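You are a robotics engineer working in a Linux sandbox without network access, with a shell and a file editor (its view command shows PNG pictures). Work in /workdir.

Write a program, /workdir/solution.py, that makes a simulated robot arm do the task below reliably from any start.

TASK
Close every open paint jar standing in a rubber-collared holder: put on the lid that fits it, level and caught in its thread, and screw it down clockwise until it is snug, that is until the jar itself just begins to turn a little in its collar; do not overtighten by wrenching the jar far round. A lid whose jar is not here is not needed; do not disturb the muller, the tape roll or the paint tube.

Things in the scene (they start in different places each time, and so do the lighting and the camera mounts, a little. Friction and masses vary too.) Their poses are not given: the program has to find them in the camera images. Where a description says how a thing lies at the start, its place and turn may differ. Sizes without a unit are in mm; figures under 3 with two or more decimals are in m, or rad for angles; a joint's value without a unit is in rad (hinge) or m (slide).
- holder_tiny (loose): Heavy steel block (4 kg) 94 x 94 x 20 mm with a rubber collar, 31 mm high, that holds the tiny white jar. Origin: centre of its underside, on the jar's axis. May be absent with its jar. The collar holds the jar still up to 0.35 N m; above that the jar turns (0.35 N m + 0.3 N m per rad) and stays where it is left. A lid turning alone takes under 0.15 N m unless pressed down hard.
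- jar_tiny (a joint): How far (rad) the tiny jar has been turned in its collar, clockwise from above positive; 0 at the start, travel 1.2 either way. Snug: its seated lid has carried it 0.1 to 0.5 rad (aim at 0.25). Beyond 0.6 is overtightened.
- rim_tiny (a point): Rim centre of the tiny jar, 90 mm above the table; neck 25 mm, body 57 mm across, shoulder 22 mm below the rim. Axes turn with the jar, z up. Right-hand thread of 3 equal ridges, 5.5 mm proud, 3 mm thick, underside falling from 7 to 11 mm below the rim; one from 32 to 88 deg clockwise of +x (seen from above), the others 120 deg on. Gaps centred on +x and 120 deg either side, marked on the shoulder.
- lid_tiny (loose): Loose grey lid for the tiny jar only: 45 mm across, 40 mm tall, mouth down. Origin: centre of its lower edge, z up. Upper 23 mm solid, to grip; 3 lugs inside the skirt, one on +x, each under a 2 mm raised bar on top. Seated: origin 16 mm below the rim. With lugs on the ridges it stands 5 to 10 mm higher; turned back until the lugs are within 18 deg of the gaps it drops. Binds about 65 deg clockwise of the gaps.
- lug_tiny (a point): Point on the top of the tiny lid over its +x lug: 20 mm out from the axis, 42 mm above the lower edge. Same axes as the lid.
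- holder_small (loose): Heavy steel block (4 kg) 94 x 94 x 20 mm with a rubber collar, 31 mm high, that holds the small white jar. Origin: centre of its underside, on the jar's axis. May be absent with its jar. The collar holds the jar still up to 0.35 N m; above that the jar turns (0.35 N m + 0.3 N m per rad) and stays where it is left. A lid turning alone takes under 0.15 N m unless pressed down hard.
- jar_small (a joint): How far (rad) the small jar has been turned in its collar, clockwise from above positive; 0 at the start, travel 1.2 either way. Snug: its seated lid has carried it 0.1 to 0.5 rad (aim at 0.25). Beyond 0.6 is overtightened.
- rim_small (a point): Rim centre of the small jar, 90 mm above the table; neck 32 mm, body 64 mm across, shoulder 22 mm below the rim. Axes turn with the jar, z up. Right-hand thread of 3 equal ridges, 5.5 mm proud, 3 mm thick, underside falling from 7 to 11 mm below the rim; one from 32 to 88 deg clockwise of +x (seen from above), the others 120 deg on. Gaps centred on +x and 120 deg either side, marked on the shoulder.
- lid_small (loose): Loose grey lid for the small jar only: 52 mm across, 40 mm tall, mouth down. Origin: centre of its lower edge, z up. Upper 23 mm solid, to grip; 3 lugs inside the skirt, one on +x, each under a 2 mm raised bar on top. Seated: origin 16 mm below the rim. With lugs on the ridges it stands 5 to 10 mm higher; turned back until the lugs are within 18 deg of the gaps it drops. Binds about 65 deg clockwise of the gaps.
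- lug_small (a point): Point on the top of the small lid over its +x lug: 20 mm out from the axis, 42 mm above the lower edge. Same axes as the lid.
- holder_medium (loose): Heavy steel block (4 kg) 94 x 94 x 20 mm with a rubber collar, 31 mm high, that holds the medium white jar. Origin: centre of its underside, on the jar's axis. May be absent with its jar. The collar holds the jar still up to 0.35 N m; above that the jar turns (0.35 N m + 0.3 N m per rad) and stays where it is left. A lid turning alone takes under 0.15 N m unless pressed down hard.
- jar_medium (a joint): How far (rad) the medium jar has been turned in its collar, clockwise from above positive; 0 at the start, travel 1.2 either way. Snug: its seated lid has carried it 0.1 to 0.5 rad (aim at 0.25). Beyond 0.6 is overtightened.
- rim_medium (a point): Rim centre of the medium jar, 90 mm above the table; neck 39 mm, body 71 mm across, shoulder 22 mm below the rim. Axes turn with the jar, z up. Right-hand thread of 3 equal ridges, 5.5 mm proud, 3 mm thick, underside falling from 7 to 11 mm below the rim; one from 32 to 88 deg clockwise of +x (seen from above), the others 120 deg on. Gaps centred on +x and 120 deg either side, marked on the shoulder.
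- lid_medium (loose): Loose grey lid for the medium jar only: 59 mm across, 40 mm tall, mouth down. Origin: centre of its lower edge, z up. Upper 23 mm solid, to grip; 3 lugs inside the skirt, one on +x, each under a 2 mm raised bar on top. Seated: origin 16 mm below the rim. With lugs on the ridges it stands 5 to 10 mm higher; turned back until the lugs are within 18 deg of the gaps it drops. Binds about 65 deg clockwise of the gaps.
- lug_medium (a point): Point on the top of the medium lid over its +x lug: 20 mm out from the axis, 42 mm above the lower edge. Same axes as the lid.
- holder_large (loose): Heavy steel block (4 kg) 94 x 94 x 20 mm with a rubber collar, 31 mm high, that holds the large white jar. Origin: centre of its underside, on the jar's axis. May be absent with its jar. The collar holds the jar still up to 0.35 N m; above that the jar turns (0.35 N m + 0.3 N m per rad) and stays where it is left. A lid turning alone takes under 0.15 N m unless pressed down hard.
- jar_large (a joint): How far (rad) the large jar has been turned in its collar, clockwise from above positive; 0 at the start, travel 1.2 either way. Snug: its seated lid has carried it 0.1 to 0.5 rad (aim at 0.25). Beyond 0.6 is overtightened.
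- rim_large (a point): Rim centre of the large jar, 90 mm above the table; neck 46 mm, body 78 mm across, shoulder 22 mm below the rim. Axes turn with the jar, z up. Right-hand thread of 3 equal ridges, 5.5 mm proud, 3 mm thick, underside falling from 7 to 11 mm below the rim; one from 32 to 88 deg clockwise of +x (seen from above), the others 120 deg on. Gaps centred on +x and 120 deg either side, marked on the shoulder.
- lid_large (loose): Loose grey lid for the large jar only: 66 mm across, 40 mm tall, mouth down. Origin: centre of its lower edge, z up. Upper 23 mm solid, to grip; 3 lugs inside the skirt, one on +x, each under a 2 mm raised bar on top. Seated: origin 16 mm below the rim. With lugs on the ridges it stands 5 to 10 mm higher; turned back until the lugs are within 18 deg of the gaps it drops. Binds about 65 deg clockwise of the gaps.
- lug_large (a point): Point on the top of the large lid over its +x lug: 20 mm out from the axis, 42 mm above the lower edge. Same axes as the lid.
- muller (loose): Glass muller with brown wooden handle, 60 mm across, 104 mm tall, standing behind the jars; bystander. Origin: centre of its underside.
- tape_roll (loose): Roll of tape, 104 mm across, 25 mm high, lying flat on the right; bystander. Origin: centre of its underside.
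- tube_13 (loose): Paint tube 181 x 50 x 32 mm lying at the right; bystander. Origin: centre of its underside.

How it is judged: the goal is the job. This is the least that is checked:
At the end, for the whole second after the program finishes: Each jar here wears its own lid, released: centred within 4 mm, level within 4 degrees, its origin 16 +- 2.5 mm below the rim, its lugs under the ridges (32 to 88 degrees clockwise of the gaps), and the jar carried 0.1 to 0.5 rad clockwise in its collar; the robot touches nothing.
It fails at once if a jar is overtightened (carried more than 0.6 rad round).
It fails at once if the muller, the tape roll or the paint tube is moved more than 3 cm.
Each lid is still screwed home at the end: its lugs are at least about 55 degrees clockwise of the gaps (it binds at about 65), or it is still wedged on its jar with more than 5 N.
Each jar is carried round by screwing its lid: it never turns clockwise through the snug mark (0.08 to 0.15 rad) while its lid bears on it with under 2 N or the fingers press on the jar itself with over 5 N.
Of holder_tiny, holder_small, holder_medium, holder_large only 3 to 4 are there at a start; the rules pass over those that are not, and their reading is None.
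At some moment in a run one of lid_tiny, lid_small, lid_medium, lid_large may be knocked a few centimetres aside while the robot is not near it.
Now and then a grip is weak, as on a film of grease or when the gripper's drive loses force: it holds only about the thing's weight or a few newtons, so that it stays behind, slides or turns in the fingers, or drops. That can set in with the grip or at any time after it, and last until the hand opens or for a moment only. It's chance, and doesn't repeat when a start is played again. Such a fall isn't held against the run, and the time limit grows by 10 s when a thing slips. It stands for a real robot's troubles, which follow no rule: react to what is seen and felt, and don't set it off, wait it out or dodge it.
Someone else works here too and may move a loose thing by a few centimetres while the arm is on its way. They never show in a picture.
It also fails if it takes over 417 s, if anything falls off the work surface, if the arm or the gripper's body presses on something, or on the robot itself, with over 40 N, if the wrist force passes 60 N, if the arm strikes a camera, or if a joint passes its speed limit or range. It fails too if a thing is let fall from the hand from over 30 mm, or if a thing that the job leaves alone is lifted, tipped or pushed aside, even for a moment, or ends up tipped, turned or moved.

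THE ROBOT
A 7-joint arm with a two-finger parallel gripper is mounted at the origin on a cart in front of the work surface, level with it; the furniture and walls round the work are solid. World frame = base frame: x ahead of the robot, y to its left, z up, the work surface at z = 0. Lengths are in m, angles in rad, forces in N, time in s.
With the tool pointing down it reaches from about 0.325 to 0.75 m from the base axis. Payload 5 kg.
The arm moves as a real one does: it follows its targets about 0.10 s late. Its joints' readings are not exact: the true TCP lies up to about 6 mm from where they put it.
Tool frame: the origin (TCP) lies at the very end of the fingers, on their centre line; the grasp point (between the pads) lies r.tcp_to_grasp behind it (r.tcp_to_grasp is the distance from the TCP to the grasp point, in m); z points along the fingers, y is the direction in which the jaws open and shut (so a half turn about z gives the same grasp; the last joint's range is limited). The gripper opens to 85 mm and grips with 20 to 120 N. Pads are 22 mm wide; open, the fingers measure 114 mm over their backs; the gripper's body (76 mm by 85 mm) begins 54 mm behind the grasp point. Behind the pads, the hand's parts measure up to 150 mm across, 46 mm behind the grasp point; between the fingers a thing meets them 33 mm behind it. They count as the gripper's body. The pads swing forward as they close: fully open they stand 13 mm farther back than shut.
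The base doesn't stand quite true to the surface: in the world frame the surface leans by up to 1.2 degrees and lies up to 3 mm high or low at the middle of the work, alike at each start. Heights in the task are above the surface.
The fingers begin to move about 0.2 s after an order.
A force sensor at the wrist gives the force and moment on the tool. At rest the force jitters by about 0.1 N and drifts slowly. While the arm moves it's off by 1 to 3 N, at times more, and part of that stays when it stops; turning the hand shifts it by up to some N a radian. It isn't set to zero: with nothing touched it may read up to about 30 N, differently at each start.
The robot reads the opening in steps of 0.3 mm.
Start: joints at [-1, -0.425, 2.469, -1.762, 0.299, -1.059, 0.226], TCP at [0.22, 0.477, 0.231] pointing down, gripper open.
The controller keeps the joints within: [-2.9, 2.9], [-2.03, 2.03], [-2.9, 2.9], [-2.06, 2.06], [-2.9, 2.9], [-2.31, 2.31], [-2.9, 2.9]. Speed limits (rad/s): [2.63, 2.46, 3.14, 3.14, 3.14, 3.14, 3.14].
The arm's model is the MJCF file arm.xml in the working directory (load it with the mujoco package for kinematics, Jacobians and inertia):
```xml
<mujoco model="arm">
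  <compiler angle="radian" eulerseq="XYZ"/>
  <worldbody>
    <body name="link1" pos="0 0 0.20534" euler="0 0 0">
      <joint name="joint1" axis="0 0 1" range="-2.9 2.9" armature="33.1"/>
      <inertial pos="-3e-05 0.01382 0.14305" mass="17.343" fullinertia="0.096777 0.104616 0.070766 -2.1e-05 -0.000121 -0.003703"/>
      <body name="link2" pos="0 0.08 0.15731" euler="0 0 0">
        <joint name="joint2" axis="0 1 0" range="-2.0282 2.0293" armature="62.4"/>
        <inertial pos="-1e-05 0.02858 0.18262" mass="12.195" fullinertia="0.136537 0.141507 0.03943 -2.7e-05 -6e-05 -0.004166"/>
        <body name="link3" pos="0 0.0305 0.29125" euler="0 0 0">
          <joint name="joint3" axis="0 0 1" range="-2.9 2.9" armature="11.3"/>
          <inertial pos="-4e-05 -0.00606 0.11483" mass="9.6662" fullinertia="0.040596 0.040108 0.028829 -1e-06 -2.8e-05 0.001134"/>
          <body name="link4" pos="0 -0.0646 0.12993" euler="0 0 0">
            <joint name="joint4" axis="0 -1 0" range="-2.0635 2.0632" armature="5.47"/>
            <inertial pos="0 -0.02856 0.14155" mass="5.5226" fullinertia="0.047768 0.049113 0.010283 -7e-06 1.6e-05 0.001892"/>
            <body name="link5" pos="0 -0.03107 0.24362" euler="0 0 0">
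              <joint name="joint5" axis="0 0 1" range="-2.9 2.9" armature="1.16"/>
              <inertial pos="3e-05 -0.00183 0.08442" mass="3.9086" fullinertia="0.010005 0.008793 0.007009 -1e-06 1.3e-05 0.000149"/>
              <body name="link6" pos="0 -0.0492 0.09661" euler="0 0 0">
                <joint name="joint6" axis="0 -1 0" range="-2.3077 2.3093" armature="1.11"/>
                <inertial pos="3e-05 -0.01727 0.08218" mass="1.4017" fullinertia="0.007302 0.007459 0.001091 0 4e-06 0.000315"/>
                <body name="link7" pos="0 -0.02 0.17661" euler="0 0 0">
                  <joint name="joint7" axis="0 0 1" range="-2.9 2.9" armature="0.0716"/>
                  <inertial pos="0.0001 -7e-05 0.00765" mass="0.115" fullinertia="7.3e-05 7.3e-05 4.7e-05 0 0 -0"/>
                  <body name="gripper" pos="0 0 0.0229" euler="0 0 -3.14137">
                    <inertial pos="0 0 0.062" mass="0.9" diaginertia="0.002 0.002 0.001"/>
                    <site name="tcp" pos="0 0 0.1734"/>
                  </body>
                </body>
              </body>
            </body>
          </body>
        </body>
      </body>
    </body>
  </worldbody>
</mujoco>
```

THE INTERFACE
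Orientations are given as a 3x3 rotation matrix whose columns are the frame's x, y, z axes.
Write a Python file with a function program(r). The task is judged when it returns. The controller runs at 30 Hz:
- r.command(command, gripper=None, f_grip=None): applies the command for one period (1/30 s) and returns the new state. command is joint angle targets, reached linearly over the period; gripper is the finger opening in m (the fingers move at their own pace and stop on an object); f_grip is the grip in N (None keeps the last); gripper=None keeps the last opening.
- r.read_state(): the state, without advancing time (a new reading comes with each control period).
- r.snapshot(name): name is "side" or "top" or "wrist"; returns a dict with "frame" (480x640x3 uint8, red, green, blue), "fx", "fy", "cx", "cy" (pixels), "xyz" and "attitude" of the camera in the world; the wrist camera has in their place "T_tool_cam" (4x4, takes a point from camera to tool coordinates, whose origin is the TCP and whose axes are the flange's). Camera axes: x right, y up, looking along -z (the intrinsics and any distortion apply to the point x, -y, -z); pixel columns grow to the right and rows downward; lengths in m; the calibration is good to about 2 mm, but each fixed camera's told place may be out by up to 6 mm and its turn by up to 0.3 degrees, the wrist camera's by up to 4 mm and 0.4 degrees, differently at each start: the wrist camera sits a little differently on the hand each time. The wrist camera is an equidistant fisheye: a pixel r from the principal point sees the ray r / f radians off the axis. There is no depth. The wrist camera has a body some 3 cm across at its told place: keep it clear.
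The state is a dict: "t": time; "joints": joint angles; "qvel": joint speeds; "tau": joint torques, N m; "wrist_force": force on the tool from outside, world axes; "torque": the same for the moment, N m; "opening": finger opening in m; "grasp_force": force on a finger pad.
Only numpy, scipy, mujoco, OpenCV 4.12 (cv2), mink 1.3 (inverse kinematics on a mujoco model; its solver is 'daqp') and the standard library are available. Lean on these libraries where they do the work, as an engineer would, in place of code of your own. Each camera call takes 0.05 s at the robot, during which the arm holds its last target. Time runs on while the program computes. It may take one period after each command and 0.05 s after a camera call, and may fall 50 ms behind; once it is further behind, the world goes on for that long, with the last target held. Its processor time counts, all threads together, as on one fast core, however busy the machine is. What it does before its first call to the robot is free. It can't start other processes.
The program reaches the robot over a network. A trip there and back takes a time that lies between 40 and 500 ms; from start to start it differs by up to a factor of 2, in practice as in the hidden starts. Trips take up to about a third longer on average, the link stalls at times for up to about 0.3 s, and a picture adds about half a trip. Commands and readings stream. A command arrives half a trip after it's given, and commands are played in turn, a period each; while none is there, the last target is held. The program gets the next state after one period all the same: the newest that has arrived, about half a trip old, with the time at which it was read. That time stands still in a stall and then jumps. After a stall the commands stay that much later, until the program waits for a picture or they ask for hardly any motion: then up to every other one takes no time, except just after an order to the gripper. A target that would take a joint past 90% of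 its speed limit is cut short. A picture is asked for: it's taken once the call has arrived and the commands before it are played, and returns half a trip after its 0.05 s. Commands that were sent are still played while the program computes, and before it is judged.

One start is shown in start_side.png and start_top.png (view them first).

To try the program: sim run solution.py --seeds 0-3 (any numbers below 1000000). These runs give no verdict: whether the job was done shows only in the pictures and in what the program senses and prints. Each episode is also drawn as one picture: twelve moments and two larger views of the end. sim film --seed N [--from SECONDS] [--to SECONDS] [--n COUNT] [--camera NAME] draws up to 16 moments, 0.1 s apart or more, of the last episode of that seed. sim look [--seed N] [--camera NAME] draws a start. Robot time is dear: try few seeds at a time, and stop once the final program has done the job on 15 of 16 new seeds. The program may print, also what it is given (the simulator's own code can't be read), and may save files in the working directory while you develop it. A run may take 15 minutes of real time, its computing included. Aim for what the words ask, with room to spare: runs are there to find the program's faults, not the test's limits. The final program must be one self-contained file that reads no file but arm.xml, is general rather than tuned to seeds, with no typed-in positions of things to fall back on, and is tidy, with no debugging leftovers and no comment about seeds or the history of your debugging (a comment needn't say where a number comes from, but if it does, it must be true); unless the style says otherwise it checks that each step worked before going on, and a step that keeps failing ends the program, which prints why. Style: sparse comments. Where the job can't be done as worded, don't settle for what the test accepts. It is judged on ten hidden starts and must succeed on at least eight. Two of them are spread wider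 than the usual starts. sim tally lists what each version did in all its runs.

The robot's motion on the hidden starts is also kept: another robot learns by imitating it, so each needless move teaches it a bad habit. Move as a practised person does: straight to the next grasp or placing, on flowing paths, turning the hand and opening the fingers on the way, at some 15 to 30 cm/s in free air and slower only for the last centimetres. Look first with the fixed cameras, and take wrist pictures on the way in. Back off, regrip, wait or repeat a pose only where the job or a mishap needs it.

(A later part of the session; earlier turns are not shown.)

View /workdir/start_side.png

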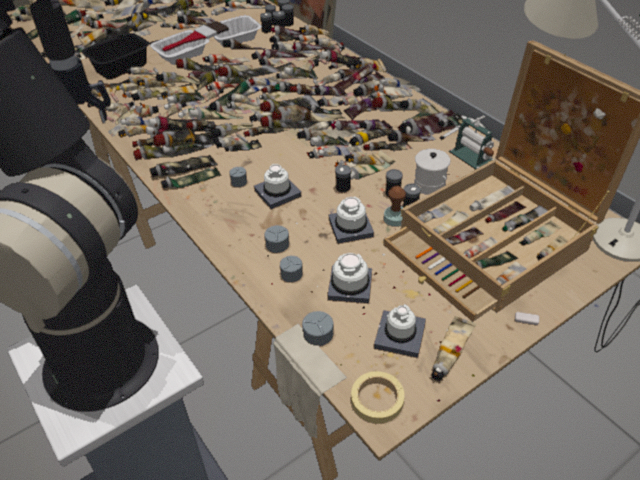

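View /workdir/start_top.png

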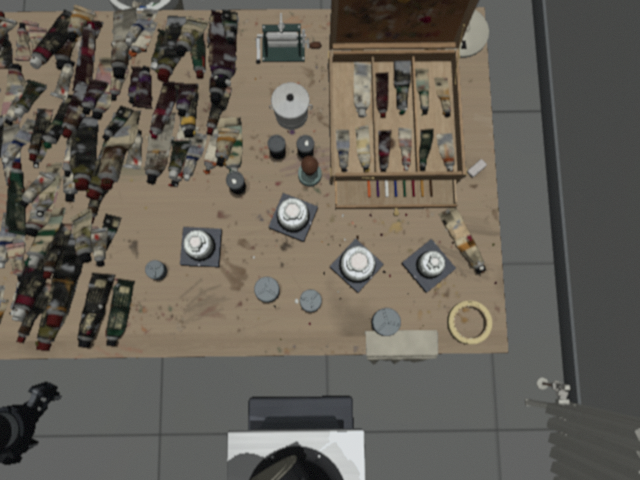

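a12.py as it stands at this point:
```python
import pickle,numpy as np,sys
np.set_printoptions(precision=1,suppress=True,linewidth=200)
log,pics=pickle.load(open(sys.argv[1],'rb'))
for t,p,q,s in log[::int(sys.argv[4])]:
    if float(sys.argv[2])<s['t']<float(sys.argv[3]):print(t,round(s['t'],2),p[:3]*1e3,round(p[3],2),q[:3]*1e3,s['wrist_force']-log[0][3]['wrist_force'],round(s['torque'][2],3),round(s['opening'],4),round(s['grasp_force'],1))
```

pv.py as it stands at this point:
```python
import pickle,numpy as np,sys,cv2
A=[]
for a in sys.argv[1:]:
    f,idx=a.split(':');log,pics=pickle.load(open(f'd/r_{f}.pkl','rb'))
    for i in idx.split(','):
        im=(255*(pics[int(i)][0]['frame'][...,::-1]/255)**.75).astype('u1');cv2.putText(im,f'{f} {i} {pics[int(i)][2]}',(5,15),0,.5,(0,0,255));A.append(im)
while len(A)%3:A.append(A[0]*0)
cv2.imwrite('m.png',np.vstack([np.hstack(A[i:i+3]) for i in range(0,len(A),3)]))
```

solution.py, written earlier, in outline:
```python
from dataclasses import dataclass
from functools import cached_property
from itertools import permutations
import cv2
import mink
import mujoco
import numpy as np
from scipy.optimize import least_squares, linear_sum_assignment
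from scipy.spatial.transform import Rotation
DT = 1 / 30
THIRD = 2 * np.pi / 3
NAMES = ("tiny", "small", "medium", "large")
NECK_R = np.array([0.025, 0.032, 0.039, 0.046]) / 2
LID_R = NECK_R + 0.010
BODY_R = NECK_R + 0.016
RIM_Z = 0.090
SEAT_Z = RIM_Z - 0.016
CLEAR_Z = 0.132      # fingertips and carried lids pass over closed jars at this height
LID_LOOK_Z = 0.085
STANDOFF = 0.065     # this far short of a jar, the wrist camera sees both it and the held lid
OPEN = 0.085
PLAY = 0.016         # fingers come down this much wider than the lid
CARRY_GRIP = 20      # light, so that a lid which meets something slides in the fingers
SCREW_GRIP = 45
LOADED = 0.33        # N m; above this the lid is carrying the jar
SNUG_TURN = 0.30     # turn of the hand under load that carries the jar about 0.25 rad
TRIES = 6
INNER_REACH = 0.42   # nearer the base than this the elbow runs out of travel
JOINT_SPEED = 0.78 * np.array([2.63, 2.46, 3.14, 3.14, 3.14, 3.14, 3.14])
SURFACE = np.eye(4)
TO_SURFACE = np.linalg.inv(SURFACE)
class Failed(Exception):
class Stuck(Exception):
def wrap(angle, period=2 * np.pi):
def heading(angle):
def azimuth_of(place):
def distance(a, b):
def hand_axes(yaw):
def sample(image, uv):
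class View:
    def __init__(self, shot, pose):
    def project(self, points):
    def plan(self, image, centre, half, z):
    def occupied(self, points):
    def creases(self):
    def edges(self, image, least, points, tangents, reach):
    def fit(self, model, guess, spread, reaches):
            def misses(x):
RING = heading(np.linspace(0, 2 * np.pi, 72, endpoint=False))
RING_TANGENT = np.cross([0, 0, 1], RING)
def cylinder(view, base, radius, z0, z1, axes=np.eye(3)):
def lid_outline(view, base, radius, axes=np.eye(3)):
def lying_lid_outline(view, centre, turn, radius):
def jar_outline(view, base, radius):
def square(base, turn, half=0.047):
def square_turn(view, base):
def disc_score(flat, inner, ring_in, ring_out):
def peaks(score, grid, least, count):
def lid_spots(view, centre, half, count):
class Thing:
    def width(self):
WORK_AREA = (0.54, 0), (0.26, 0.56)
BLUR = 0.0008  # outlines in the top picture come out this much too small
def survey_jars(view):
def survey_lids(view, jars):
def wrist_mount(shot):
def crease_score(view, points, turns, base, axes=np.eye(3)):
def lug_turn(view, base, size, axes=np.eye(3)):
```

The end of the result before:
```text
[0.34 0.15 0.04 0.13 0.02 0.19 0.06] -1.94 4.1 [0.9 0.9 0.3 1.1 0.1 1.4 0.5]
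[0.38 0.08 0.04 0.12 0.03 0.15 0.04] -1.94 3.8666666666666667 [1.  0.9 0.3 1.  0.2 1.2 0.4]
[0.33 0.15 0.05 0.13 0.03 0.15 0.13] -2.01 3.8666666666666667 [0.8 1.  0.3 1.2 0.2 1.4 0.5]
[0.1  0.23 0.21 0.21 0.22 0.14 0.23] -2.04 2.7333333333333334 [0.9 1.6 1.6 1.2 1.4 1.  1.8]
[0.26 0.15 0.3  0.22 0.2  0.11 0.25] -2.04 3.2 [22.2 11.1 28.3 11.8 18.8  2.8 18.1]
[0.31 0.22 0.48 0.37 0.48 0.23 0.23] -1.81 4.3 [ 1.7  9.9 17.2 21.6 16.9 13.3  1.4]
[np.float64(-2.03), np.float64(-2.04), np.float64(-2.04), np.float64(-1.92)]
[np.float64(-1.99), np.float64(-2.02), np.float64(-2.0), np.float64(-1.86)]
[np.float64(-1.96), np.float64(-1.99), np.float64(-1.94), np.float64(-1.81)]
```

```bash
cd /workdir && sim run solution.py --seeds 100-103 2>&1 | tail -60
```

```text
seed 100: ran (47.65 s, 0.24 s of it while the program computed)
  peaks (forces smoothed over 0.04 s; joint_speed as a share of its limit): {'wrist_N': 11.77, 'joint_speed': 0.69}; upsets: ['lid_large knocked at 18.0 s']
  printed:
    large jar: closed at 0.42 N m
    small jar: closed at 0.42 N m
    tiny jar: closed at 0.42 N m
seed 101: ran (47.04 s, 0.2 s of it while the program computed)
  peaks (forces smoothed over 0.04 s; joint_speed as a share of its limit): {'wrist_N': 14.2, 'joint_speed': 0.63}
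  printed:
    small jar: closed at 0.42 N m
    medium jar: closed at 0.42 N m
    tiny jar: closed at 0.43 N m
seed 102: ran (47.43 s, 0.21 s of it while the program computed)
  peaks (forces smoothed over 0.04 s; joint_speed as a share of its limit): {'wrist_N': 10.14, 'joint_speed': 0.63}; upsets: ['lid_tiny was moved 26 mm at 3.0 s', 'lid_medium knocked at 11.6 s']
  printed:
    large jar: closed at 0.41 N m
    small jar: closed at 0.41 N m
    tiny jar: closed at 0.43 N m
seed 103: ran (47.27 s, 0.14 s of it while the program computed)
  peaks (forces smoothed over 0.04 s; joint_speed as a share of its limit): {'wrist_N': 12.06, 'joint_speed': 0.63}; upsets: ['lid_tiny was moved 18 mm at 8.3 s', 'lid_medium knocked at 25.0 s']
  printed:
    medium jar: closed at 0.41 N m
    tiny jar: closed at 0.42 N m
    small jar: closed at 0.41 N m
seed 100 drawn, picture: /workdir/pics/film_52_100.png
seed 101 drawn, picture: /workdir/pics/film_52_101.png
seed 102 drawn, picture: /workdir/pics/film_52_102.png
seed 103 drawn, picture: /workdir/pics/film_52_103.png
4 run
```

View /workdir/pics/film_52_100.png

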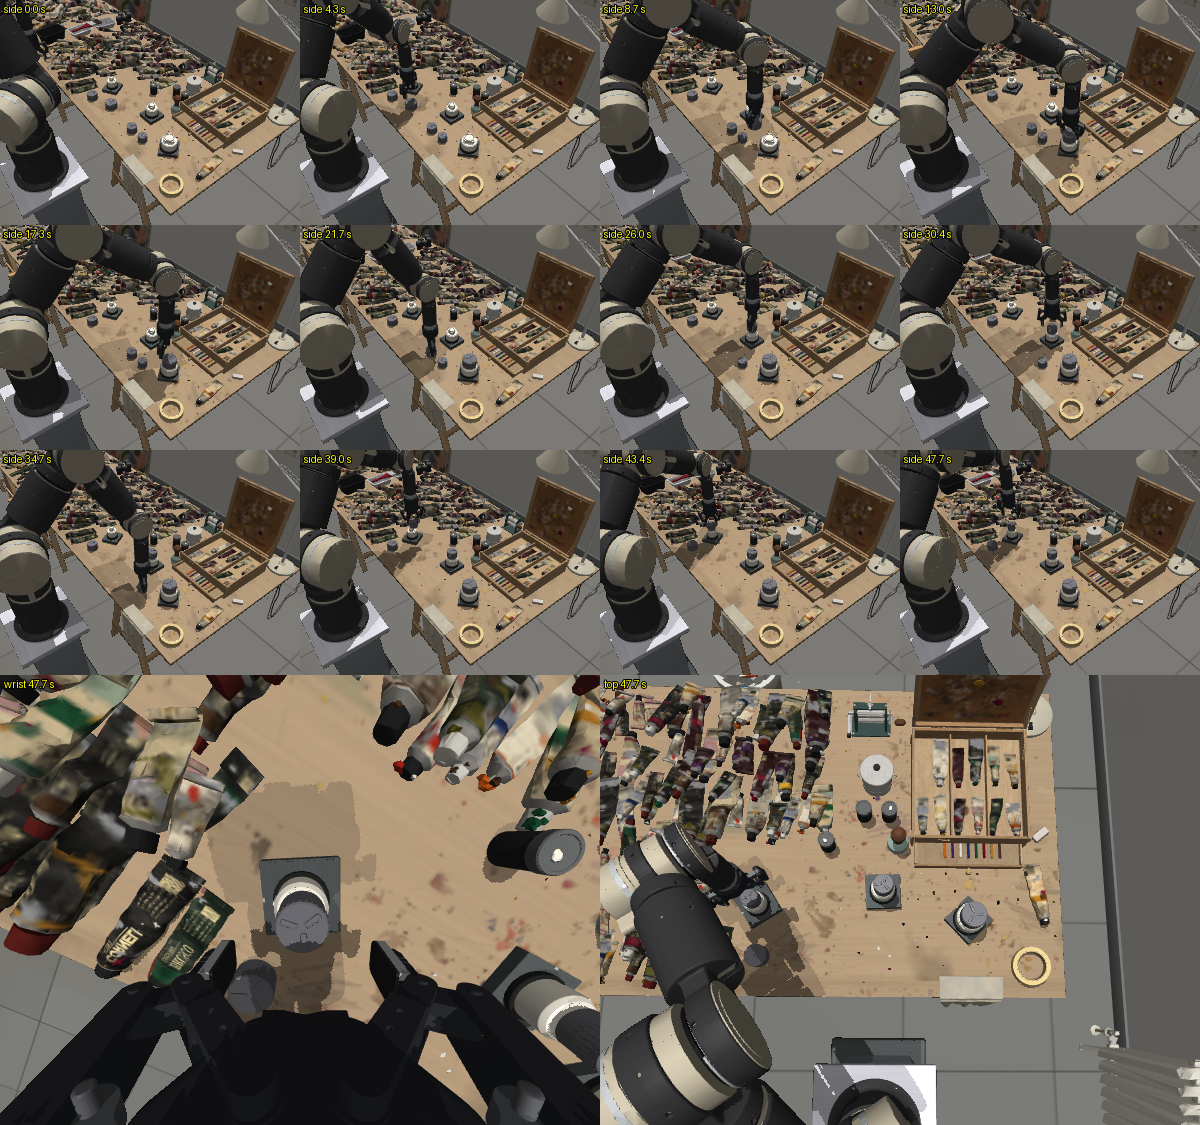

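```bash
cd /workdir && sim run solution.py --seeds 104-109 2>&1 | grep -v drawn
```

```text
seed 104: stopped at 55.08 s: the force at the wrist passed 60 N (55.08 s, 0.35 s of it while the program computed)
  peaks (forces smoothed over 0.04 s; joint_speed as a share of its limit): {'wrist_N': 61.58, 'joint_speed': 0.63}; upsets: ['lid_tiny knocked at 31.1 s']
  printed:
    small jar: closed at 0.41 N m
    large jar: closed at 0.43 N m
    medium jar: closed at 0.41 N m
seed 105: ran (45.17 s, 0.12 s of it while the program computed)
  peaks (forces smoothed over 0.04 s; joint_speed as a share of its limit): {'wrist_N': 14.27, 'joint_speed': 0.63}; upsets: ['lid_tiny was moved 29 mm at 17.4 s']
  printed:
    large jar: closed at 0.39 N m
    small jar: closed at 0.41 N m
    tiny jar: closed at 0.43 N m
seed 106: ran (61.18 s, 0.38 s of it while the program computed)
  peaks (forces smoothed over 0.04 s; joint_speed as a share of its limit): {'wrist_N': 14.51, 'joint_speed': 0.63}; upsets: ['lid_small knocked at 48.2 s']
  printed:
    small jar: closed at 0.41 N m
    tiny jar: closed at 0.41 N m
    large jar: closed at 0.42 N m
    medium jar: closed at 0.41 N m
seed 107: ran (59.6 s, 0.23 s of it while the program computed)
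  peaks (forces smoothed over 0.04 s; joint_speed as a share of its limit): {'wrist_N': 12.18, 'joint_speed': 0.63}; upsets: ['lid_small knocked at 54.8 s']
  printed:
    small jar: closed at 0.43 N m
    medium jar: closed at 0.44 N m
    large jar: closed at 0.43 N m
    tiny jar: closed at 0.42 N m
seed 108: ran (59.15 s, 0.18 s of it while the program computed)
  peaks (forces smoothed over 0.04 s; joint_speed as a share of its limit): {'wrist_N': 39.82, 'joint_speed': 0.63}; upsets: ['lid_tiny was moved 27 mm at 8.0 s']
  printed:
    medium jar: closed at 0.41 N m
    tiny jar: closed at 0.42 N m
    large jar: closed at 0.41 N m
    small jar: closed at 0.42 N m
seed 109: ran (47.91 s, 0.32 s of it while the program computed)
  peaks (forces smoothed over 0.04 s; joint_speed as a share of its limit): {'wrist_N': 14.46, 'joint_speed': 0.63}
  printed:
    tiny jar: closed at 0.42 N m
    large jar: closed at 0.41 N m
    medium jar: closed at 0.42 N m
6 run
```

```bash
cd /workdir && (cat solution.py devtail.py; echo "TOUR=False") > dev.py; sim run dev.py --seeds 104,108 2>&1 | grep -v drawn; ls -t pics | head -12
```

```text
seed 104: stopped at 55.54 s: the force at the wrist passed 60 N (55.54 s, 0.47 s of it while the program computed)
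  peaks (forces smoothed over 0.04 s; joint_speed as a share of its limit): {'wrist_N': 61.77, 'joint_speed': 0.63}; upsets: ['lid_tiny knocked at 31.1 s']
  printed:
    0.9 survey_jars [58.4 64.7 71.4 78.8] 1.0
    9.3 find_held_lid small [ 0.4 -0.   0.6] pitch 0.000 0.67
    15.2 twist 0.26 bind 66 end 82 tq 0.412 Fz -5..9 Fxy 5 drop 1.4
    small jar: closed at 0.41 N m
    23.5 find_held_lid large [-1.7  0.   0.7] pitch -0.000 0.65
    29.3 twist 0.26 bind 65 end 81 tq 0.418 Fz -4..9 Fxy 4 drop 1.1
    large jar: closed at 0.43 N m
    38.6 find_held_lid medium [-0.5  0.   0.5] pitch -0.000 0.93
    45.1 twist 0.26 bind 64 end 80 tq 0.411 Fz -4..12 Fxy 5 drop 1.6
    medium jar: closed at 0.41 N m
    53.6 find_held_lid tiny [-1.7 -0.   0.7] pitch -0.000 0.68
    weak ['34.9:5']
    peaks [('let_go', 29.9, 23)]
    d/r_22262401.pkl pics 10
seed 108: ran (64.78 s, 0.39 s of it while the program computed)
  peaks (forces smoothed over 0.04 s; joint_speed as a share of its limit): {'wrist_N': 11.75, 'joint_speed': 0.64}; upsets: ['lid_tiny was moved 27 mm at 8.1 s']
  printed:
    0.6 survey_jars [57.5 65.2 71.1 78. ] 0.93
    9.2 find_held_lid medium [-0.4  0.1  0.4] pitch -0.000 0.72
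    15.1 twist 0.27 bind 64 end 80 tq 0.416 Fz -2..9 Fxy 4 drop 1.6
    medium jar: closed at 0.42 N m
    tiny lid: it slipped out of the fingers
    27.9 find_held_lid tiny [-0.6  0.1  0.3] pitch -0.000 0.89
    33.3 twist 0.27 bind 66 end 82 tq 0.410 Fz -3..11 Fxy 5 drop 1.0
    tiny jar: closed at 0.41 N m
    42.3 find_held_lid large [-0.1  0.   0.2] pitch 0.000 0.64
    47.7 twist 0.26 bind 63 end 79 tq 0.414 Fz -2..10 Fxy 6 drop 1.3
    large jar: closed at 0.41 N m
    56.2 find_held_lid small [-0.6  0.   0.5] pitch -0.000 0.83
    61.7 twist 0.27 bind 67 end 82 tq 0.417 Fz -0..11 Fxy 5 drop 1.0
    small jar: closed at 0.42 N m
    done at 63.2
    weak ['20.6:11', '20.9:1']
    peaks [('let_go', 48.2, 23)]
    d/r_22264970.pkl pics 11
2 run
film_60_108.png
film_60_104.png
film_58_109.png
film_58_108.png
film_58_107.png
film_58_106.png
film_58_105.png
film_58_104.png
film_52_103.png
film_52_102.png
film_52_101.png
film_52_100.png
```

```bash
cd /workdir && python a12.py d/r_22262401.pkl 52.5 56 2; python pv.py 22262401:0,8,9; sim film --seed 104 --from 53.6 --to 55.5 --n 9 --camera wrist
```

View /workdir/m.png

```text
seat 52.66 [602.  -58.7 144.4] 0.74 [577.3 -81.1 147. ] [ 0.6 -0.7 -0.8] 0.032 0.0444 20.6
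seat 52.73 [602.1 -58.6 144.4] 0.74 [585.4 -73.8 147. ] [ 0.   0.4 -0.1] 0.029 0.0444 20.6
seat 52.79 [602.1 -58.6 144.4] 0.74 [591.7 -67.9 146.5] [ 1.   1.  -0.4] 0.037 0.0444 20.6
seat 52.85 [602.1 -58.6 144.4] 0.74 [593.9 -64.9 145.3] [ 0.   0.1 -2.2] 0.031 0.0444 20.6
seat 52.92 [602.1 -58.6 144.4] 0.74 [596.4 -62.8 145.5] [-0.9  0.1 -1.8] 0.022 0.0444 20.6
seat 52.94 [602.1 -58.6 144.4] 0.74 [597.8 -62.3 145.9] [-0.5  0.3 -0.5] 0.022 0.0444 20.6
seat 53.73 [602.  -58.5 144.4] 0.74 [602.3 -59.  145.3] [-0.1  0.2 -1.2] 0.021 0.0444 20.6
seat 53.77 [601.3 -57.6 144.4] 0.74 [602.4 -59.  145.3] [-0.1  0.3 -1.3] 0.022 0.0444 20.6
seat 53.77 [599.7 -55.4 144.4] 0.74 [602.4 -59.  145.3] [-0.1  0.3 -1.3] 0.022 0.0444 20.6
seat 53.77 [597.  -51.6 144.4] 0.74 [602.4 -59.  145.3] [-0.1  0.3 -1.3] 0.022 0.0444 20.6
seat 53.77 [593.  -46.1 144.4] 0.74 [602.4 -59.  145.3] [-0.1  0.3 -1.3] 0.022 0.0444 20.6
seat 54.0 [587.9 -39.1 144.4] 0.75 [602.4 -58.9 145.3] [ 0.1  0.1 -1.2] 0.021 0.0444 20.6
seat 54.12 [581.8 -30.7 144.4] 0.75 [602.4 -58.9 145.3] [-0.1  0.1 -1.4] 0.027 0.0444 20.6
seat 54.19 [574.9 -21.1 144.4] 0.75 [602.5 -58.8 145.3] [-0.4 -0.1 -1.6] 0.024 0.0444 20.6
seat 54.25 [567.5 -11.  144.4] 0.76 [602.7 -58.5 145.6] [ 0.2  0.3 -1.3] 0.026 0.0444 20.6
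seat 54.32 [559.9  -0.6 144.4] 0.76 [602.4 -58.9 145.8] [ 0.5 -0.4 -0.9] 0.032 0.0444 20.6
seat 54.38 [552.6   9.6 144.3] 0.77 [601.  -58.8 145.5] [ 0.7 -0.8 -1.3] 0.035 0.0444 20.6
seat 54.44 [545.7  19.1 143.7] 0.77 [599.  -56.3 144.4] [ 1.1 -0.5 -0.5] 0.023 0.0444 20.6
seat 54.53 [539.5  27.5 142. ] 0.78 [593.4 -48.9 142.3] [ 0.4 -1.  -1. ] 0.023 0.0444 20.6
seat 54.59 [534.4  34.6 138.6] 0.78 [589.1 -42.7 141.8] [ 0.7 -1.2 -1. ] 0.021 0.0444 20.6
seat 54.66 [530.5  40.  133.7] 0.78 [583.5 -34.5 142.2] [ 0.2 -0.9 -1.6] 0.019 0.0444 20.6
seat 54.72 [527.8  43.8 127.6] 0.79 [578.2 -26.4 143.2] [ 0.4 -0.7 -0.8] 0.018 0.0444 20.6
seat 54.78 [526.2  45.9 121.9] 0.79 [571.5 -16.5 144.2] [-1.2 -0.2 -0.3] 0.024 0.0444 20.6
seat 54.79 [525.5  46.8 117.4] 0.79 [570.6 -15.3 144.3] [-1.1  0.5 -1.2] 0.024 0.0444 20.6
seat 54.86 [525.4  47.  114. ] 0.79 [563.4  -4.7 145. ] [ 0.8  0.3 -2. ] 0.03 0.0444 20.6
seat 54.96 [525.4  47.  111.3] 0.79 [552.5  11.3 145.6] [-0.3  0.  -1.6] 0.016 0.0444 20.6
seat 55.06 [525.4  47.  109.1] 0.79 [542.9  25.8 145. ] [ 0.6  0.3 -0.1] 0.026 0.0444 20.6
seat 55.12 [525.4  47.  107.5] 0.79 [538.3  33.  143.5] [ 0.7  1.  -0.7] 0.02 0.0444 20.6
seat 55.14 [525.4  47.  106.2] 0.79 [536.6  35.8 142.4] [ 0.2  0.4 -1.9] 0.022 0.0444 20.6
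seat 55.21 [525.4  47.  105.2] 0.79 [532.6  41.9 138.3] [-0.9  0.2 -0.8] 0.013 0.0444 20.6
seat 55.33 [525.4  47.  104.4] 0.79 [527.7  46.9 127.1] [-1.3 -0.1 -0.8] 0.018 0.0444 20.6
seat 55.38 [525.4  47.  103.8] 0.79 [527.3  46.9 122.3] [ 3.3 -1.7 39.4] 0.158 0.0444 29.2
picture: /workdir/pics/part_1_104.png
```

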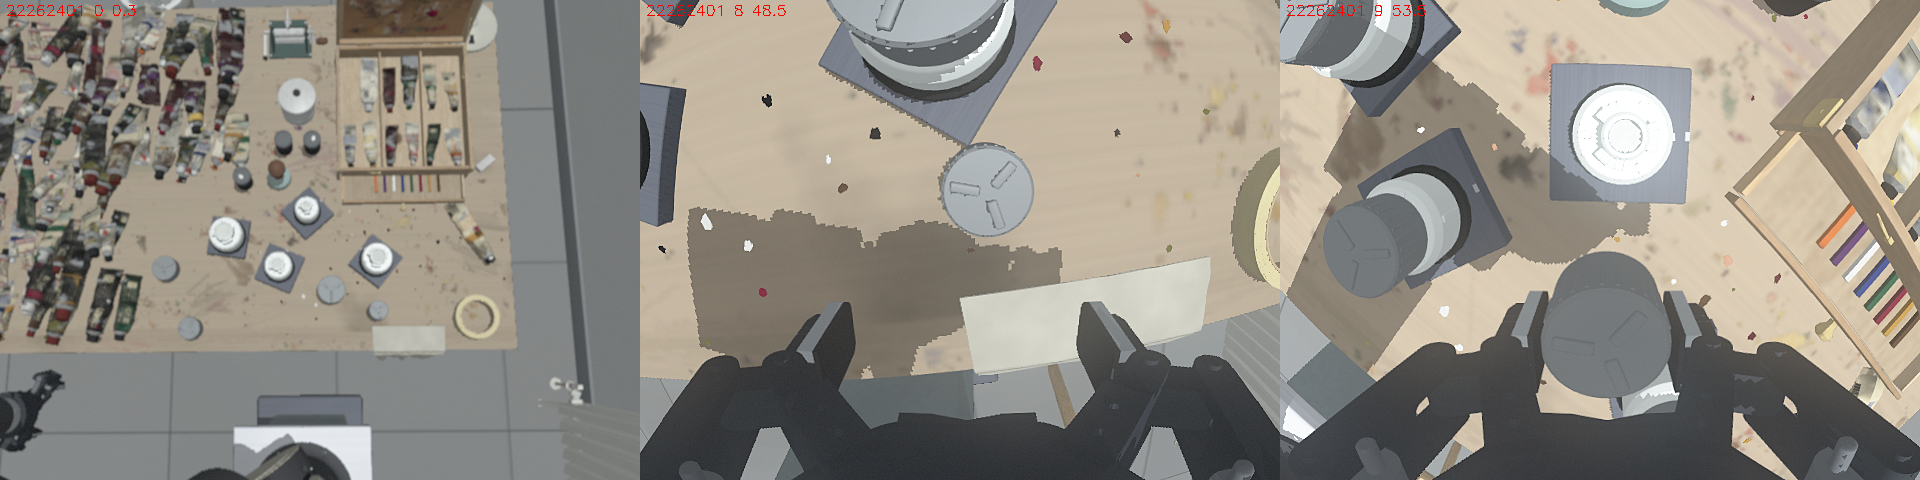

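```bash
cd /workdir && cat > a23.py <<'E'
from solution import *
import pickle,glob,sys
np.set_printoptions(precision=3,suppress=True,linewidth=200)
for f in sorted(glob.glob('d/r_*.pkl')):
    log,pics=pickle.load(open(f,'rb'))
    J=survey_jars(View(*pics[0][:2]))
    for i,(shot,pose,t,tag) in enumerate(pics):
        if tag!='seat':continue
        view=View(shot,pose);P=min(log,key=lambda l:abs(l[3]['t']-t+.2))[1]
        e=np.r_[P[:2],0]+STANDOFF*heading(P[3]);near=min(J,key=lambda j:distance(j.place,e)).place
        flat, grid = view.plan(view.light, near, (0.11, 0.11), 0.06)
        score = np.max([disc_score(flat, r - 0.002, r + 0.001, r + 0.006) for r in BODY_R], 0)
        pale = view.plan(np.float32(view.cool > 0.13), near, (0.11, 0.11), 0.06)[0]
        sc=score * (cv2.blur(pale, (25, 25)) > 0.9);out=[]
        for spot in peaks(sc, grid, 0.1, 4):
            k=distance(grid,spot).argmin()
            x, _ = view.fit(lambda x: [jar_outline(view, np.r_[x[:2], 0], x[2])],np.r_[spot[:2], 0.034], np.full(3, 0.02), (16, 6, 2))
            size, base = abs(BODY_R - x[2]).argmin(), np.r_[x[:2], 0]
            base, round_ = view.fit(lambda x: [jar_outline(view, x, BODY_R[size])], base, np.full(3, 0.01), (3, 2))
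            holder, straight = view.fit(lambda x: [(view.cool, 0.15, *square(x[:3], x[3]))],np.r_[base, square_turn(view, base)[0]], np.r_[0.01, 0.01, 0.01, 0.2], (8, 3, 2))
            out.append(f'd{1e3*distance(base,near):.0f} s{sc.ravel()[k]:.2f} dr{1e3*(x[2]-BODY_R[size]):.1f} r{round_:.2f} q{straight:.2f} z{1e3*base[2]:.0f},{1e3*holder[2]:.0f} c{1e3*distance(base,holder[:3]):.1f}')
        print(f[4:-4],i,' | '.join(out))
E
python a23.py > a23.txt; wc -l a23.txt; tail -70 a23.txt
```

```text
70 a23.txt
22018177 3 d7 s0.84 dr-0.2 r0.96 q0.81 z-1,-0 c0.3 | d131 s0.63 dr2.3 r0.07 q0.04 z-0,-1 c0.9 | d133 s0.27 dr0.0 r0.36 q0.05 z-0,-2 c2.8 | d135 s0.23 dr25.3 r0.07 q0.10 z1,1 c4.2
22018177 5 d7 s0.86 dr-0.1 r0.96 q0.93 z-1,-1 c0.3 | d134 s0.19 dr18.5 r0.00 q0.05 z0,1 c2.8
22018177 7 d7 s0.58 dr-0.1 r0.88 q0.72 z-1,-1 c0.2 | d138 s0.11 dr-0.3 r0.04 q0.04 z2,10 c7.1
22020270 3 d9 s0.80 dr-0.1 r0.96 q0.85 z-1,1 c0.3 | d114 s0.30 dr0.2 r0.08 q0.06 z4,4 c1.5
22020270 4 d10 s0.76 dr-0.2 r0.96 q0.85 z-2,0 c0.4 | d116 s0.26 dr0.2 r0.07 q0.05 z0,-2 c3.0
22020270 6 d10 s0.57 dr-0.1 r0.75 q0.76 z-1,0 c0.3 | d93 s0.34 dr-0.1 r0.08 q0.06 z-1,-1 c1.9
22020270 8 d11 s0.74 dr-0.2 r0.99 q0.91 z-1,-1 c0.4 | d88 s0.29 dr-0.6 r0.14 q0.06 z-5,-4 c0.4
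22021772 3 d5 s0.83 dr-0.3 r0.96 q0.93 z-2,-1 c0.2 | d128 s0.33 dr-0.7 r0.17 q0.10 z0,20 c6.8
22021772 5 d5 s0.71 dr-0.2 r0.96 q0.95 z-1,-0 c0.1 | d135 s0.22 dr9.3 r0.00 q0.10 z0,-1 c7.5
22021772 7 d5 s0.79 dr-0.1 r0.96 q0.96 z-1,-1 c0.1 | d125 s0.35 dr-1.1 r0.15 q0.07 z10,10 c3.5 | d131 s0.31 dr-0.6 r0.28 q0.07 z-3,-4 c1.7 | d89 s0.19 dr1.1 r0.18 q0.06 z9,9 c0.9
22025031 3 d4 s0.78 dr-0.2 r0.97 q0.97 z-1,-0 c0.3 | d140 s0.45 dr-2.1 r0.21 q0.04 z-15,-15 c1.9 | d90 s0.26 dr1.0 r0.07 q0.06 z5,-10 c3.0
22025031 5 d5 s0.84 dr-0.3 r0.94 q0.97 z-2,-0 c0.4 | d133 s0.36 dr5.1 r0.18 q0.11 z-1,1 c5.4 | d158 s0.25 dr-1.0 r0.15 q0.15 z1,1 c2.8
22025031 7 d5 s0.69 dr-0.2 r0.82 q0.74 z-1,-0 c0.3 | d136 s0.35 dr16.0 r0.00 q0.07 z0,4 c15.5 | d88 s0.22 dr1.2 r0.14 q0.07 z3,-4 c5.9
22025031 9 d5 s0.83 dr-0.3 r0.94 q0.96 z-2,-0 c0.2 | d126 s0.34 dr1.6 r0.15 q0.05 z7,4 c3.3 | d127 s0.15 dr-1.6 r0.11 q0.06 z-1,1 c3.5 | d134 s0.11 dr-0.8 r0.08 q0.05 z-1,-1 c3.7
22112051 6 d6 s0.83 dr-0.3 r0.90 q0.96 z-2,-1 c0.3 | d147 s0.12 dr-1.0 r0.03 q0.12 z-0,1 c1.4
22112051 8 d6 s0.87 dr-0.1 r0.97 q0.93 z-1,-1 c0.3 | d133 s0.15 dr4.8 r0.00 q0.12 z0,-1 c3.3
22112223 3 d10 s0.84 dr-1.4 r0.72 q0.93 z-1,-1 c0.3 | d117 s0.30 dr1.6 r0.11 q0.20 z-1,0 c2.7
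22112223 7 d11 s0.91 dr-0.3 r0.86 q0.95 z-2,-2 c0.3 | d113 s0.30 dr1.0 r0.17 q0.21 z6,-0 c5.6 | d159 s0.21 dr-1.6 r0.15 q0.07 z-2,-1 c1.8 | d133 s0.16 dr0.9 r0.12 q0.10 z3,3 c2.0
22112223 9 d10 s0.73 dr-0.1 r0.83 q0.72 z-1,-0 c0.4 | d155 s0.19 dr-0.5 r0.12 q0.11 z-1,-1 c2.3 | d94 s0.17 dr1.2 r0.07 q0.12 z4,4 c3.3
22112273 6 d4 s0.80 dr-0.2 r0.99 q0.89 z-1,-0 c0.2 | d130 s0.30 dr0.7 r0.17 q0.07 z1,1 c2.8 | d93 s0.22 dr-0.9 r0.18 q0.04 z-10,-9 c3.2
22112273 8 d5 s0.84 dr-0.2 r0.92 q1.00 z-2,-0 c0.4 | d138 s0.35 dr5.2 r0.03 q0.11 z13,22 c2.7 | d158 s0.21 dr8.0 r0.08 q0.12 z3,6 c3.7
22118566 3 d10 s0.90 dr-0.1 r0.85 q0.93 z-1,-0 c0.3 | d114 s0.28 dr0.7 r0.18 q0.16 z6,7 c3.4 | d160 s0.18 dr-0.5 r0.11 q0.07 z-3,1 c1.8 | d135 s0.15 dr3.1 r0.17 q0.11 z1,1 c7.4
22118709 3 d5 s0.80 dr-0.3 r0.92 q0.94 z-2,-0 c0.4 | d119 s0.24 dr-1.5 r0.04 q0.04 z-1,7 c4.3 | d134 s0.16 dr-0.7 r0.15 q0.07 z0,-0 c1.5
22119965 3 d4 s0.78 dr-0.2 r0.97 q0.97 z-1,-0 c0.3 | d134 s0.45 dr-3.0 r0.08 q0.07 z-1,-0 c7.7 | d101 s0.26 dr-0.4 r0.06 q0.03 z-0,0 c1.3
22147433 3 d5 s0.80 dr-0.3 r0.92 q0.94 z-2,-1 c0.4 | d120 s0.24 dr0.3 r0.04 q0.07 z1,1 c5.2 | d133 s0.17 dr-0.4 r0.12 q0.07 z1,1 c2.8
22147433 6 d5 s0.76 dr-0.3 r0.94 q0.91 z-2,-0 c0.4 | d134 s0.17 dr-1.0 r0.12 q0.07 z3,3 c3.1 | d136 s0.17 dr2.8 r0.12 q0.09 z-1,-1 c1.1
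22147433 8 d6 s0.88 dr-0.1 r0.97 q0.94 z-0,-1 c0.3 | d128 s0.14 dr12.7 r0.08 q0.14 z0,-10 c4.1
22157113 3 d4 s0.78 dr-0.2 r0.97 q0.97 z-1,-0 c0.3 | d136 s0.44 dr-2.7 r0.11 q0.05 z-13,-11 c12.5 | d96 s0.26 dr-1.5 r0.03 q0.07 z-1,1 c2.2
22157113 6 d4 s0.78 dr-0.1 r0.97 q0.96 z-1,-0 c0.1 | d126 s0.42 dr-1.1 r0.15 q0.06 z1,1 c0.8 | d85 s0.31 dr1.3 r0.17 q0.06 z2,2 c1.7
22157113 8 d5 s0.84 dr-0.2 r0.89 q0.99 z-2,-0 c0.4 | d140 s0.35 dr4.5 r0.03 q0.11 z1,19 c8.5 | d153 s0.22 dr9.0 r0.03 q0.17 z1,30 c18.6
22157113 12 d6 s0.83 dr-0.6 r0.96 q0.95 z-5,-2 c0.2 | d141 s0.39 dr4.5 r0.04 q0.11 z15,31 c5.7
22157113 14 d5 s0.69 dr-0.2 r0.79 q0.68 z-1,-1 c0.2 | d133 s0.39 dr2.5 r0.19 q0.09 z-3,-4 c4.8 | d86 s0.19 dr-0.2 r0.03 q0.06 z-2,-1 c2.2
22157113 16 d5 s0.83 dr-0.3 r0.97 q0.94 z-2,-0 c0.2 | d130 s0.32 dr-0.1 r0.22 q0.07 z10,9 c3.1 | d131 s0.12 dr0.9 r0.10 q0.05 z1,1 c4.9 | d100 s0.11 dr0.7 r0.15 q0.05 z-0,-0 c1.4
22160574 3 d10 s0.90 dr-0.1 r0.86 q0.94 z-1,-0 c0.3 | d114 s0.29 dr0.8 r0.17 q0.20 z5,2 c4.2 | d158 s0.19 dr-0.8 r0.11 q0.10 z-2,-1 c1.1 | d135 s0.16 dr-0.5 r0.14 q0.10 z0,-0 c4.3
22160574 6 d10 s0.84 dr-0.2 r0.89 q0.91 z-1,-1 c0.5 | d121 s0.30 dr-1.0 r0.14 q0.07 z-4,3 c2.8 | d127 s0.21 dr0.1 r0.11 q0.05 z3,2 c2.6
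22160574 8 d10 s0.72 dr-0.1 r0.83 q0.74 z-0,0 c0.5 | d153 s0.19 dr2.3 r0.11 q0.15 z1,2 c5.6 | d96 s0.18 dr1.6 r0.08 q0.12 z4,4 c1.9
22160574 13 d10 s0.42 dr-0.0 r0.71 q0.66 z0,-1 c0.4 | d146 s0.21 dr4.7 r0.18 q0.00 z10,10 c0.0
22160574 15 d10 s0.90 dr-0.2 r0.96 q0.81 z-1,-1 c0.4 | d109 s0.41 dr-0.0 r0.15 q0.05 z1,-4 c7.3 | d148 s0.20 dr-3.8 r0.07 q0.09 z2,2 c3.1 | d163 s0.17 dr-0.8 r0.15 q0.09 z-4,-7 c4.6
22160574 17 d8 s1.04 dr-0.1 r0.90 q0.85 z-1,-2 c0.3 | d124 s0.48 dr-1.2 r0.10 q0.05 z-4,-4 c6.5
22185420 3 d10 s0.88 dr-0.2 r0.94 q0.96 z-2,-1 c0.2 | d117 s0.31 dr0.2 r0.11 q0.05 z-4,-4 c0.7 | d128 s0.21 dr1.4 r0.07 q0.06 z-1,19 c10.3
22185420 5 d9 s0.60 dr-0.0 r0.78 q0.71 z-0,-0 c0.5 | d85 s0.21 dr-1.3 r0.08 q0.05 z-3,-2 c8.6 | d131 s0.12 dr-0.3 r0.14 q0.09 z-2,-2 c3.7
22185420 7 d12 s0.74 dr-0.2 r0.97 q0.91 z-1,-1 c0.1 | d135 s0.37 dr7.0 r0.00 q0.07 z0,-0 c2.0 | d111 s0.20 dr-0.5 r0.17 q0.05 z37,39 c2.4
22187537 3 d8 s0.88 dr-0.1 r0.97 q0.96 z-1,1 c0.5 | d132 s0.21 dr1.8 r0.10 q0.09 z1,1 c1.5
22187537 5 d9 s0.70 dr-0.2 r0.82 q0.78 z-1,-1 c0.4 | d130 s0.23 dr17.5 r0.00 q0.03 z0,0 c1.1
22187537 7 d8 s0.70 dr-0.2 r0.90 q0.88 z-2,-0 c0.3 | d126 s0.23 dr19.1 r0.04 q0.05 z-2,3 c4.7 | d139 s0.13 dr1.0 r0.19 q0.07 z10,32 c20.0
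22188302 3 d15 s0.74 dr-0.1 r0.90 q0.86 z-1,-1 c0.3 | d125 s0.61 dr-0.6 r0.57 q0.54 z-1,-1 c3.9 | d129 s0.47 dr-5.5 r0.00 q0.00 z0,-0 c0.6 | d86 s0.37 dr1.5 r0.14 q0.03 z11,5 c1.4
22188302 5 d13 s0.69 dr-0.1 r0.71 q0.61 z-1,0 c0.1 | d113 s0.27 dr-1.3 r0.17 q0.06 z-4,-3 c4.8 | d94 s0.24 dr-0.5 r0.07 q0.10 z-0,-0 c2.4
22188302 7 d14 s0.83 dr-0.2 r0.75 q0.80 z-1,-1 c0.3 | d136 s0.30 dr4.6 r0.06 q0.10 z4,30 c10.6 | d153 s0.20 dr0.6 r0.14 q0.09 z2,5 c0.9
22188302 9 d16 s0.69 dr-1.4 r0.58 q0.86 z-1,-1 c0.5 | d123 s0.63 dr1.3 r0.11 q0.19 z3,2 c8.4 | d131 s0.29 dr-1.6 r0.11 q0.09 z2,1 c4.3 | d116 s0.17 dr-1.0 r0.08 q0.05 z4,5 c7.8
22188982 3 d4 s0.75 dr0.1 r0.83 q0.70 z0,-1 c0.2 | d105 s0.35 dr-0.4 r0.24 q0.00 z-0,-0 c0.0 | d123 s0.27 dr0.7 r0.12 q0.05 z2,2 c0.7 | d149 s0.21 dr1.7 r0.07 q0.07 z-6,-1 c0.6
22188982 5 d10 s0.96 dr-0.1 r0.96 q0.96 z-1,-1 c0.4 | d120 s0.38 dr-3.0 r0.07 q0.07 z-2,-4 c3.6 | d108 s0.20 dr0.7 r0.15 q0.01 z3,2 c12.5 | d140 s0.11 dr-0.5 r0.11 q0.23 z-5,-5 c19.9
22188982 7 d6 s0.85 dr0.0 r0.94 q0.89 z0,-1 c0.2 | d131 s0.25 dr0.4 r0.18 q0.07 z3,3 c2.6 | d132 s0.19 dr1.6 r0.22 q0.10 z7,7 c0.7 | d99 s0.12 dr1.4 r0.10 q0.10 z-1,-2 c2.2
22188982 9 d9 s0.98 dr-0.0 r0.99 q0.86 z-0,-1 c0.3 | d123 s0.34 dr-0.7 r0.11 q0.10 z-3,-3 c1.3 | d127 s0.14 dr-1.5 r0.14 q0.03 z-3,-3 c1.7 | d156 s0.14 dr1.9 r0.18 q0.10 z2,5 c3.1
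22199989 3 d10 s0.85 dr-0.2 r0.97 q0.96 z-2,-0 c0.4 | d121 s0.22 dr-1.1 r0.06 q0.05 z-1,1 c5.2 | d138 s0.21 dr0.1 r0.32 q0.06 z4,3 c1.8 | d126 s0.12 dr-0.1 r0.14 q0.09 z5,2 c1.9
22199989 5 d10 s0.84 dr-0.4 r0.96 q0.96 z-3,-1 c0.4 | d131 s0.33 dr4.6 r0.04 q0.09 z-1,32 c14.4 | d131 s0.21 dr-0.1 r0.08 q0.07 z-3,25 c15.8
22199989 7 d8 s0.60 dr-0.1 r0.75 q0.71 z-1,-1 c0.4 | d84 s0.23 dr0.3 r0.08 q0.05 z0,0 c3.6 | d116 s0.10 dr1.0 r0.19 q0.05 z25,25 c1.9
22217981 3 d5 s0.80 dr-0.3 r0.92 q0.94 z-2,-1 c0.4 | d120 s0.24 dr0.3 r0.04 q0.07 z1,1 c5.2 | d133 s0.17 dr-0.4 r0.12 q0.07 z1,1 c2.8
22217981 6 d5 s0.76 dr-0.3 r0.96 q0.91 z-2,-0 c0.4 | d134 s0.17 dr-0.8 r0.14 q0.09 z3,2 c3.3 | d138 s0.16 dr3.2 r0.14 q0.09 z1,-0 c5.7
22217981 8 d6 s0.88 dr-0.1 r0.97 q0.94 z-1,-1 c0.3 | d128 s0.14 dr12.7 r0.07 q0.14 z0,-11 c2.9
22217981 13 d7 s0.81 dr-0.2 r0.97 q0.86 z-1,-1 c0.5 | d159 s0.17 dr-1.4 r0.17 q0.01 z-6,-6 c0.4
22217981 15 d6 s0.66 dr-0.1 r0.90 q0.75 z-1,-1 c0.2 | d136 s0.15 dr21.0 r0.00 q0.03 z0,2 c4.3 | d149 s0.11 dr1.4 r0.12 q0.05 z-3,-5 c4.5
22217981 19 d6 s0.84 dr-0.1 r0.90 q0.95 z-1,-1 c0.4 | d133 s0.14 dr15.4 r0.03 q0.14 z0,-0 c6.4
22262401 3 d9 s0.65 dr-0.2 r0.97 q1.00 z-1,-0 c0.1 | d132 s0.63 dr-1.5 r0.17 q0.30 z-13,5 c6.0 | d134 s0.13 dr1.8 r0.11 q0.10 z0,-0 c2.8
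22262401 5 d11 s0.60 dr-0.1 r0.93 q0.78 z-0,-1 c0.2
22262401 7 d8 s0.61 dr-0.0 r0.99 q0.99 z-0,-0 c0.4 | d82 s0.11 dr1.5 r0.04 q0.01 z-1,-3 c1.5
22262401 9 d140 s0.60 dr-0.4 r0.58 q0.72 z-0,-2 c4.3 | d11 s0.59 dr0.0 r0.97 q0.85 z0,1 c0.2 | d117 s0.10 dr1.2 r0.14 q0.00 z-1,-1 c0.0
22264970 3 d2 s0.55 dr-0.1 r0.94 q0.89 z-1,0 c0.6
22264970 6 d4 s0.79 dr-0.1 r0.97 q0.95 z-1,-1 c0.4 | d131 s0.20 dr17.5 r0.04 q0.06 z-1,0 c5.9 | d120 s0.17 dr14.6 r0.04 q0.04 z-1,-6 c1.9
22264970 8 d1 s0.46 dr-0.1 r0.86 q0.72 z-0,-0 c0.1 | d133 s0.15 dr17.9 r0.00 q0.03 z0,5 c13.7
22264970 10 d2 s0.56 dr-0.4 r0.94 q0.93 z-2,0 c0.2 | d133 s0.13 dr2.2 r0.14 q0.07 z1,1 c1.4 | d118 s0.11 dr0.4 r0.15 q0.05 z23,24 c2.6
```

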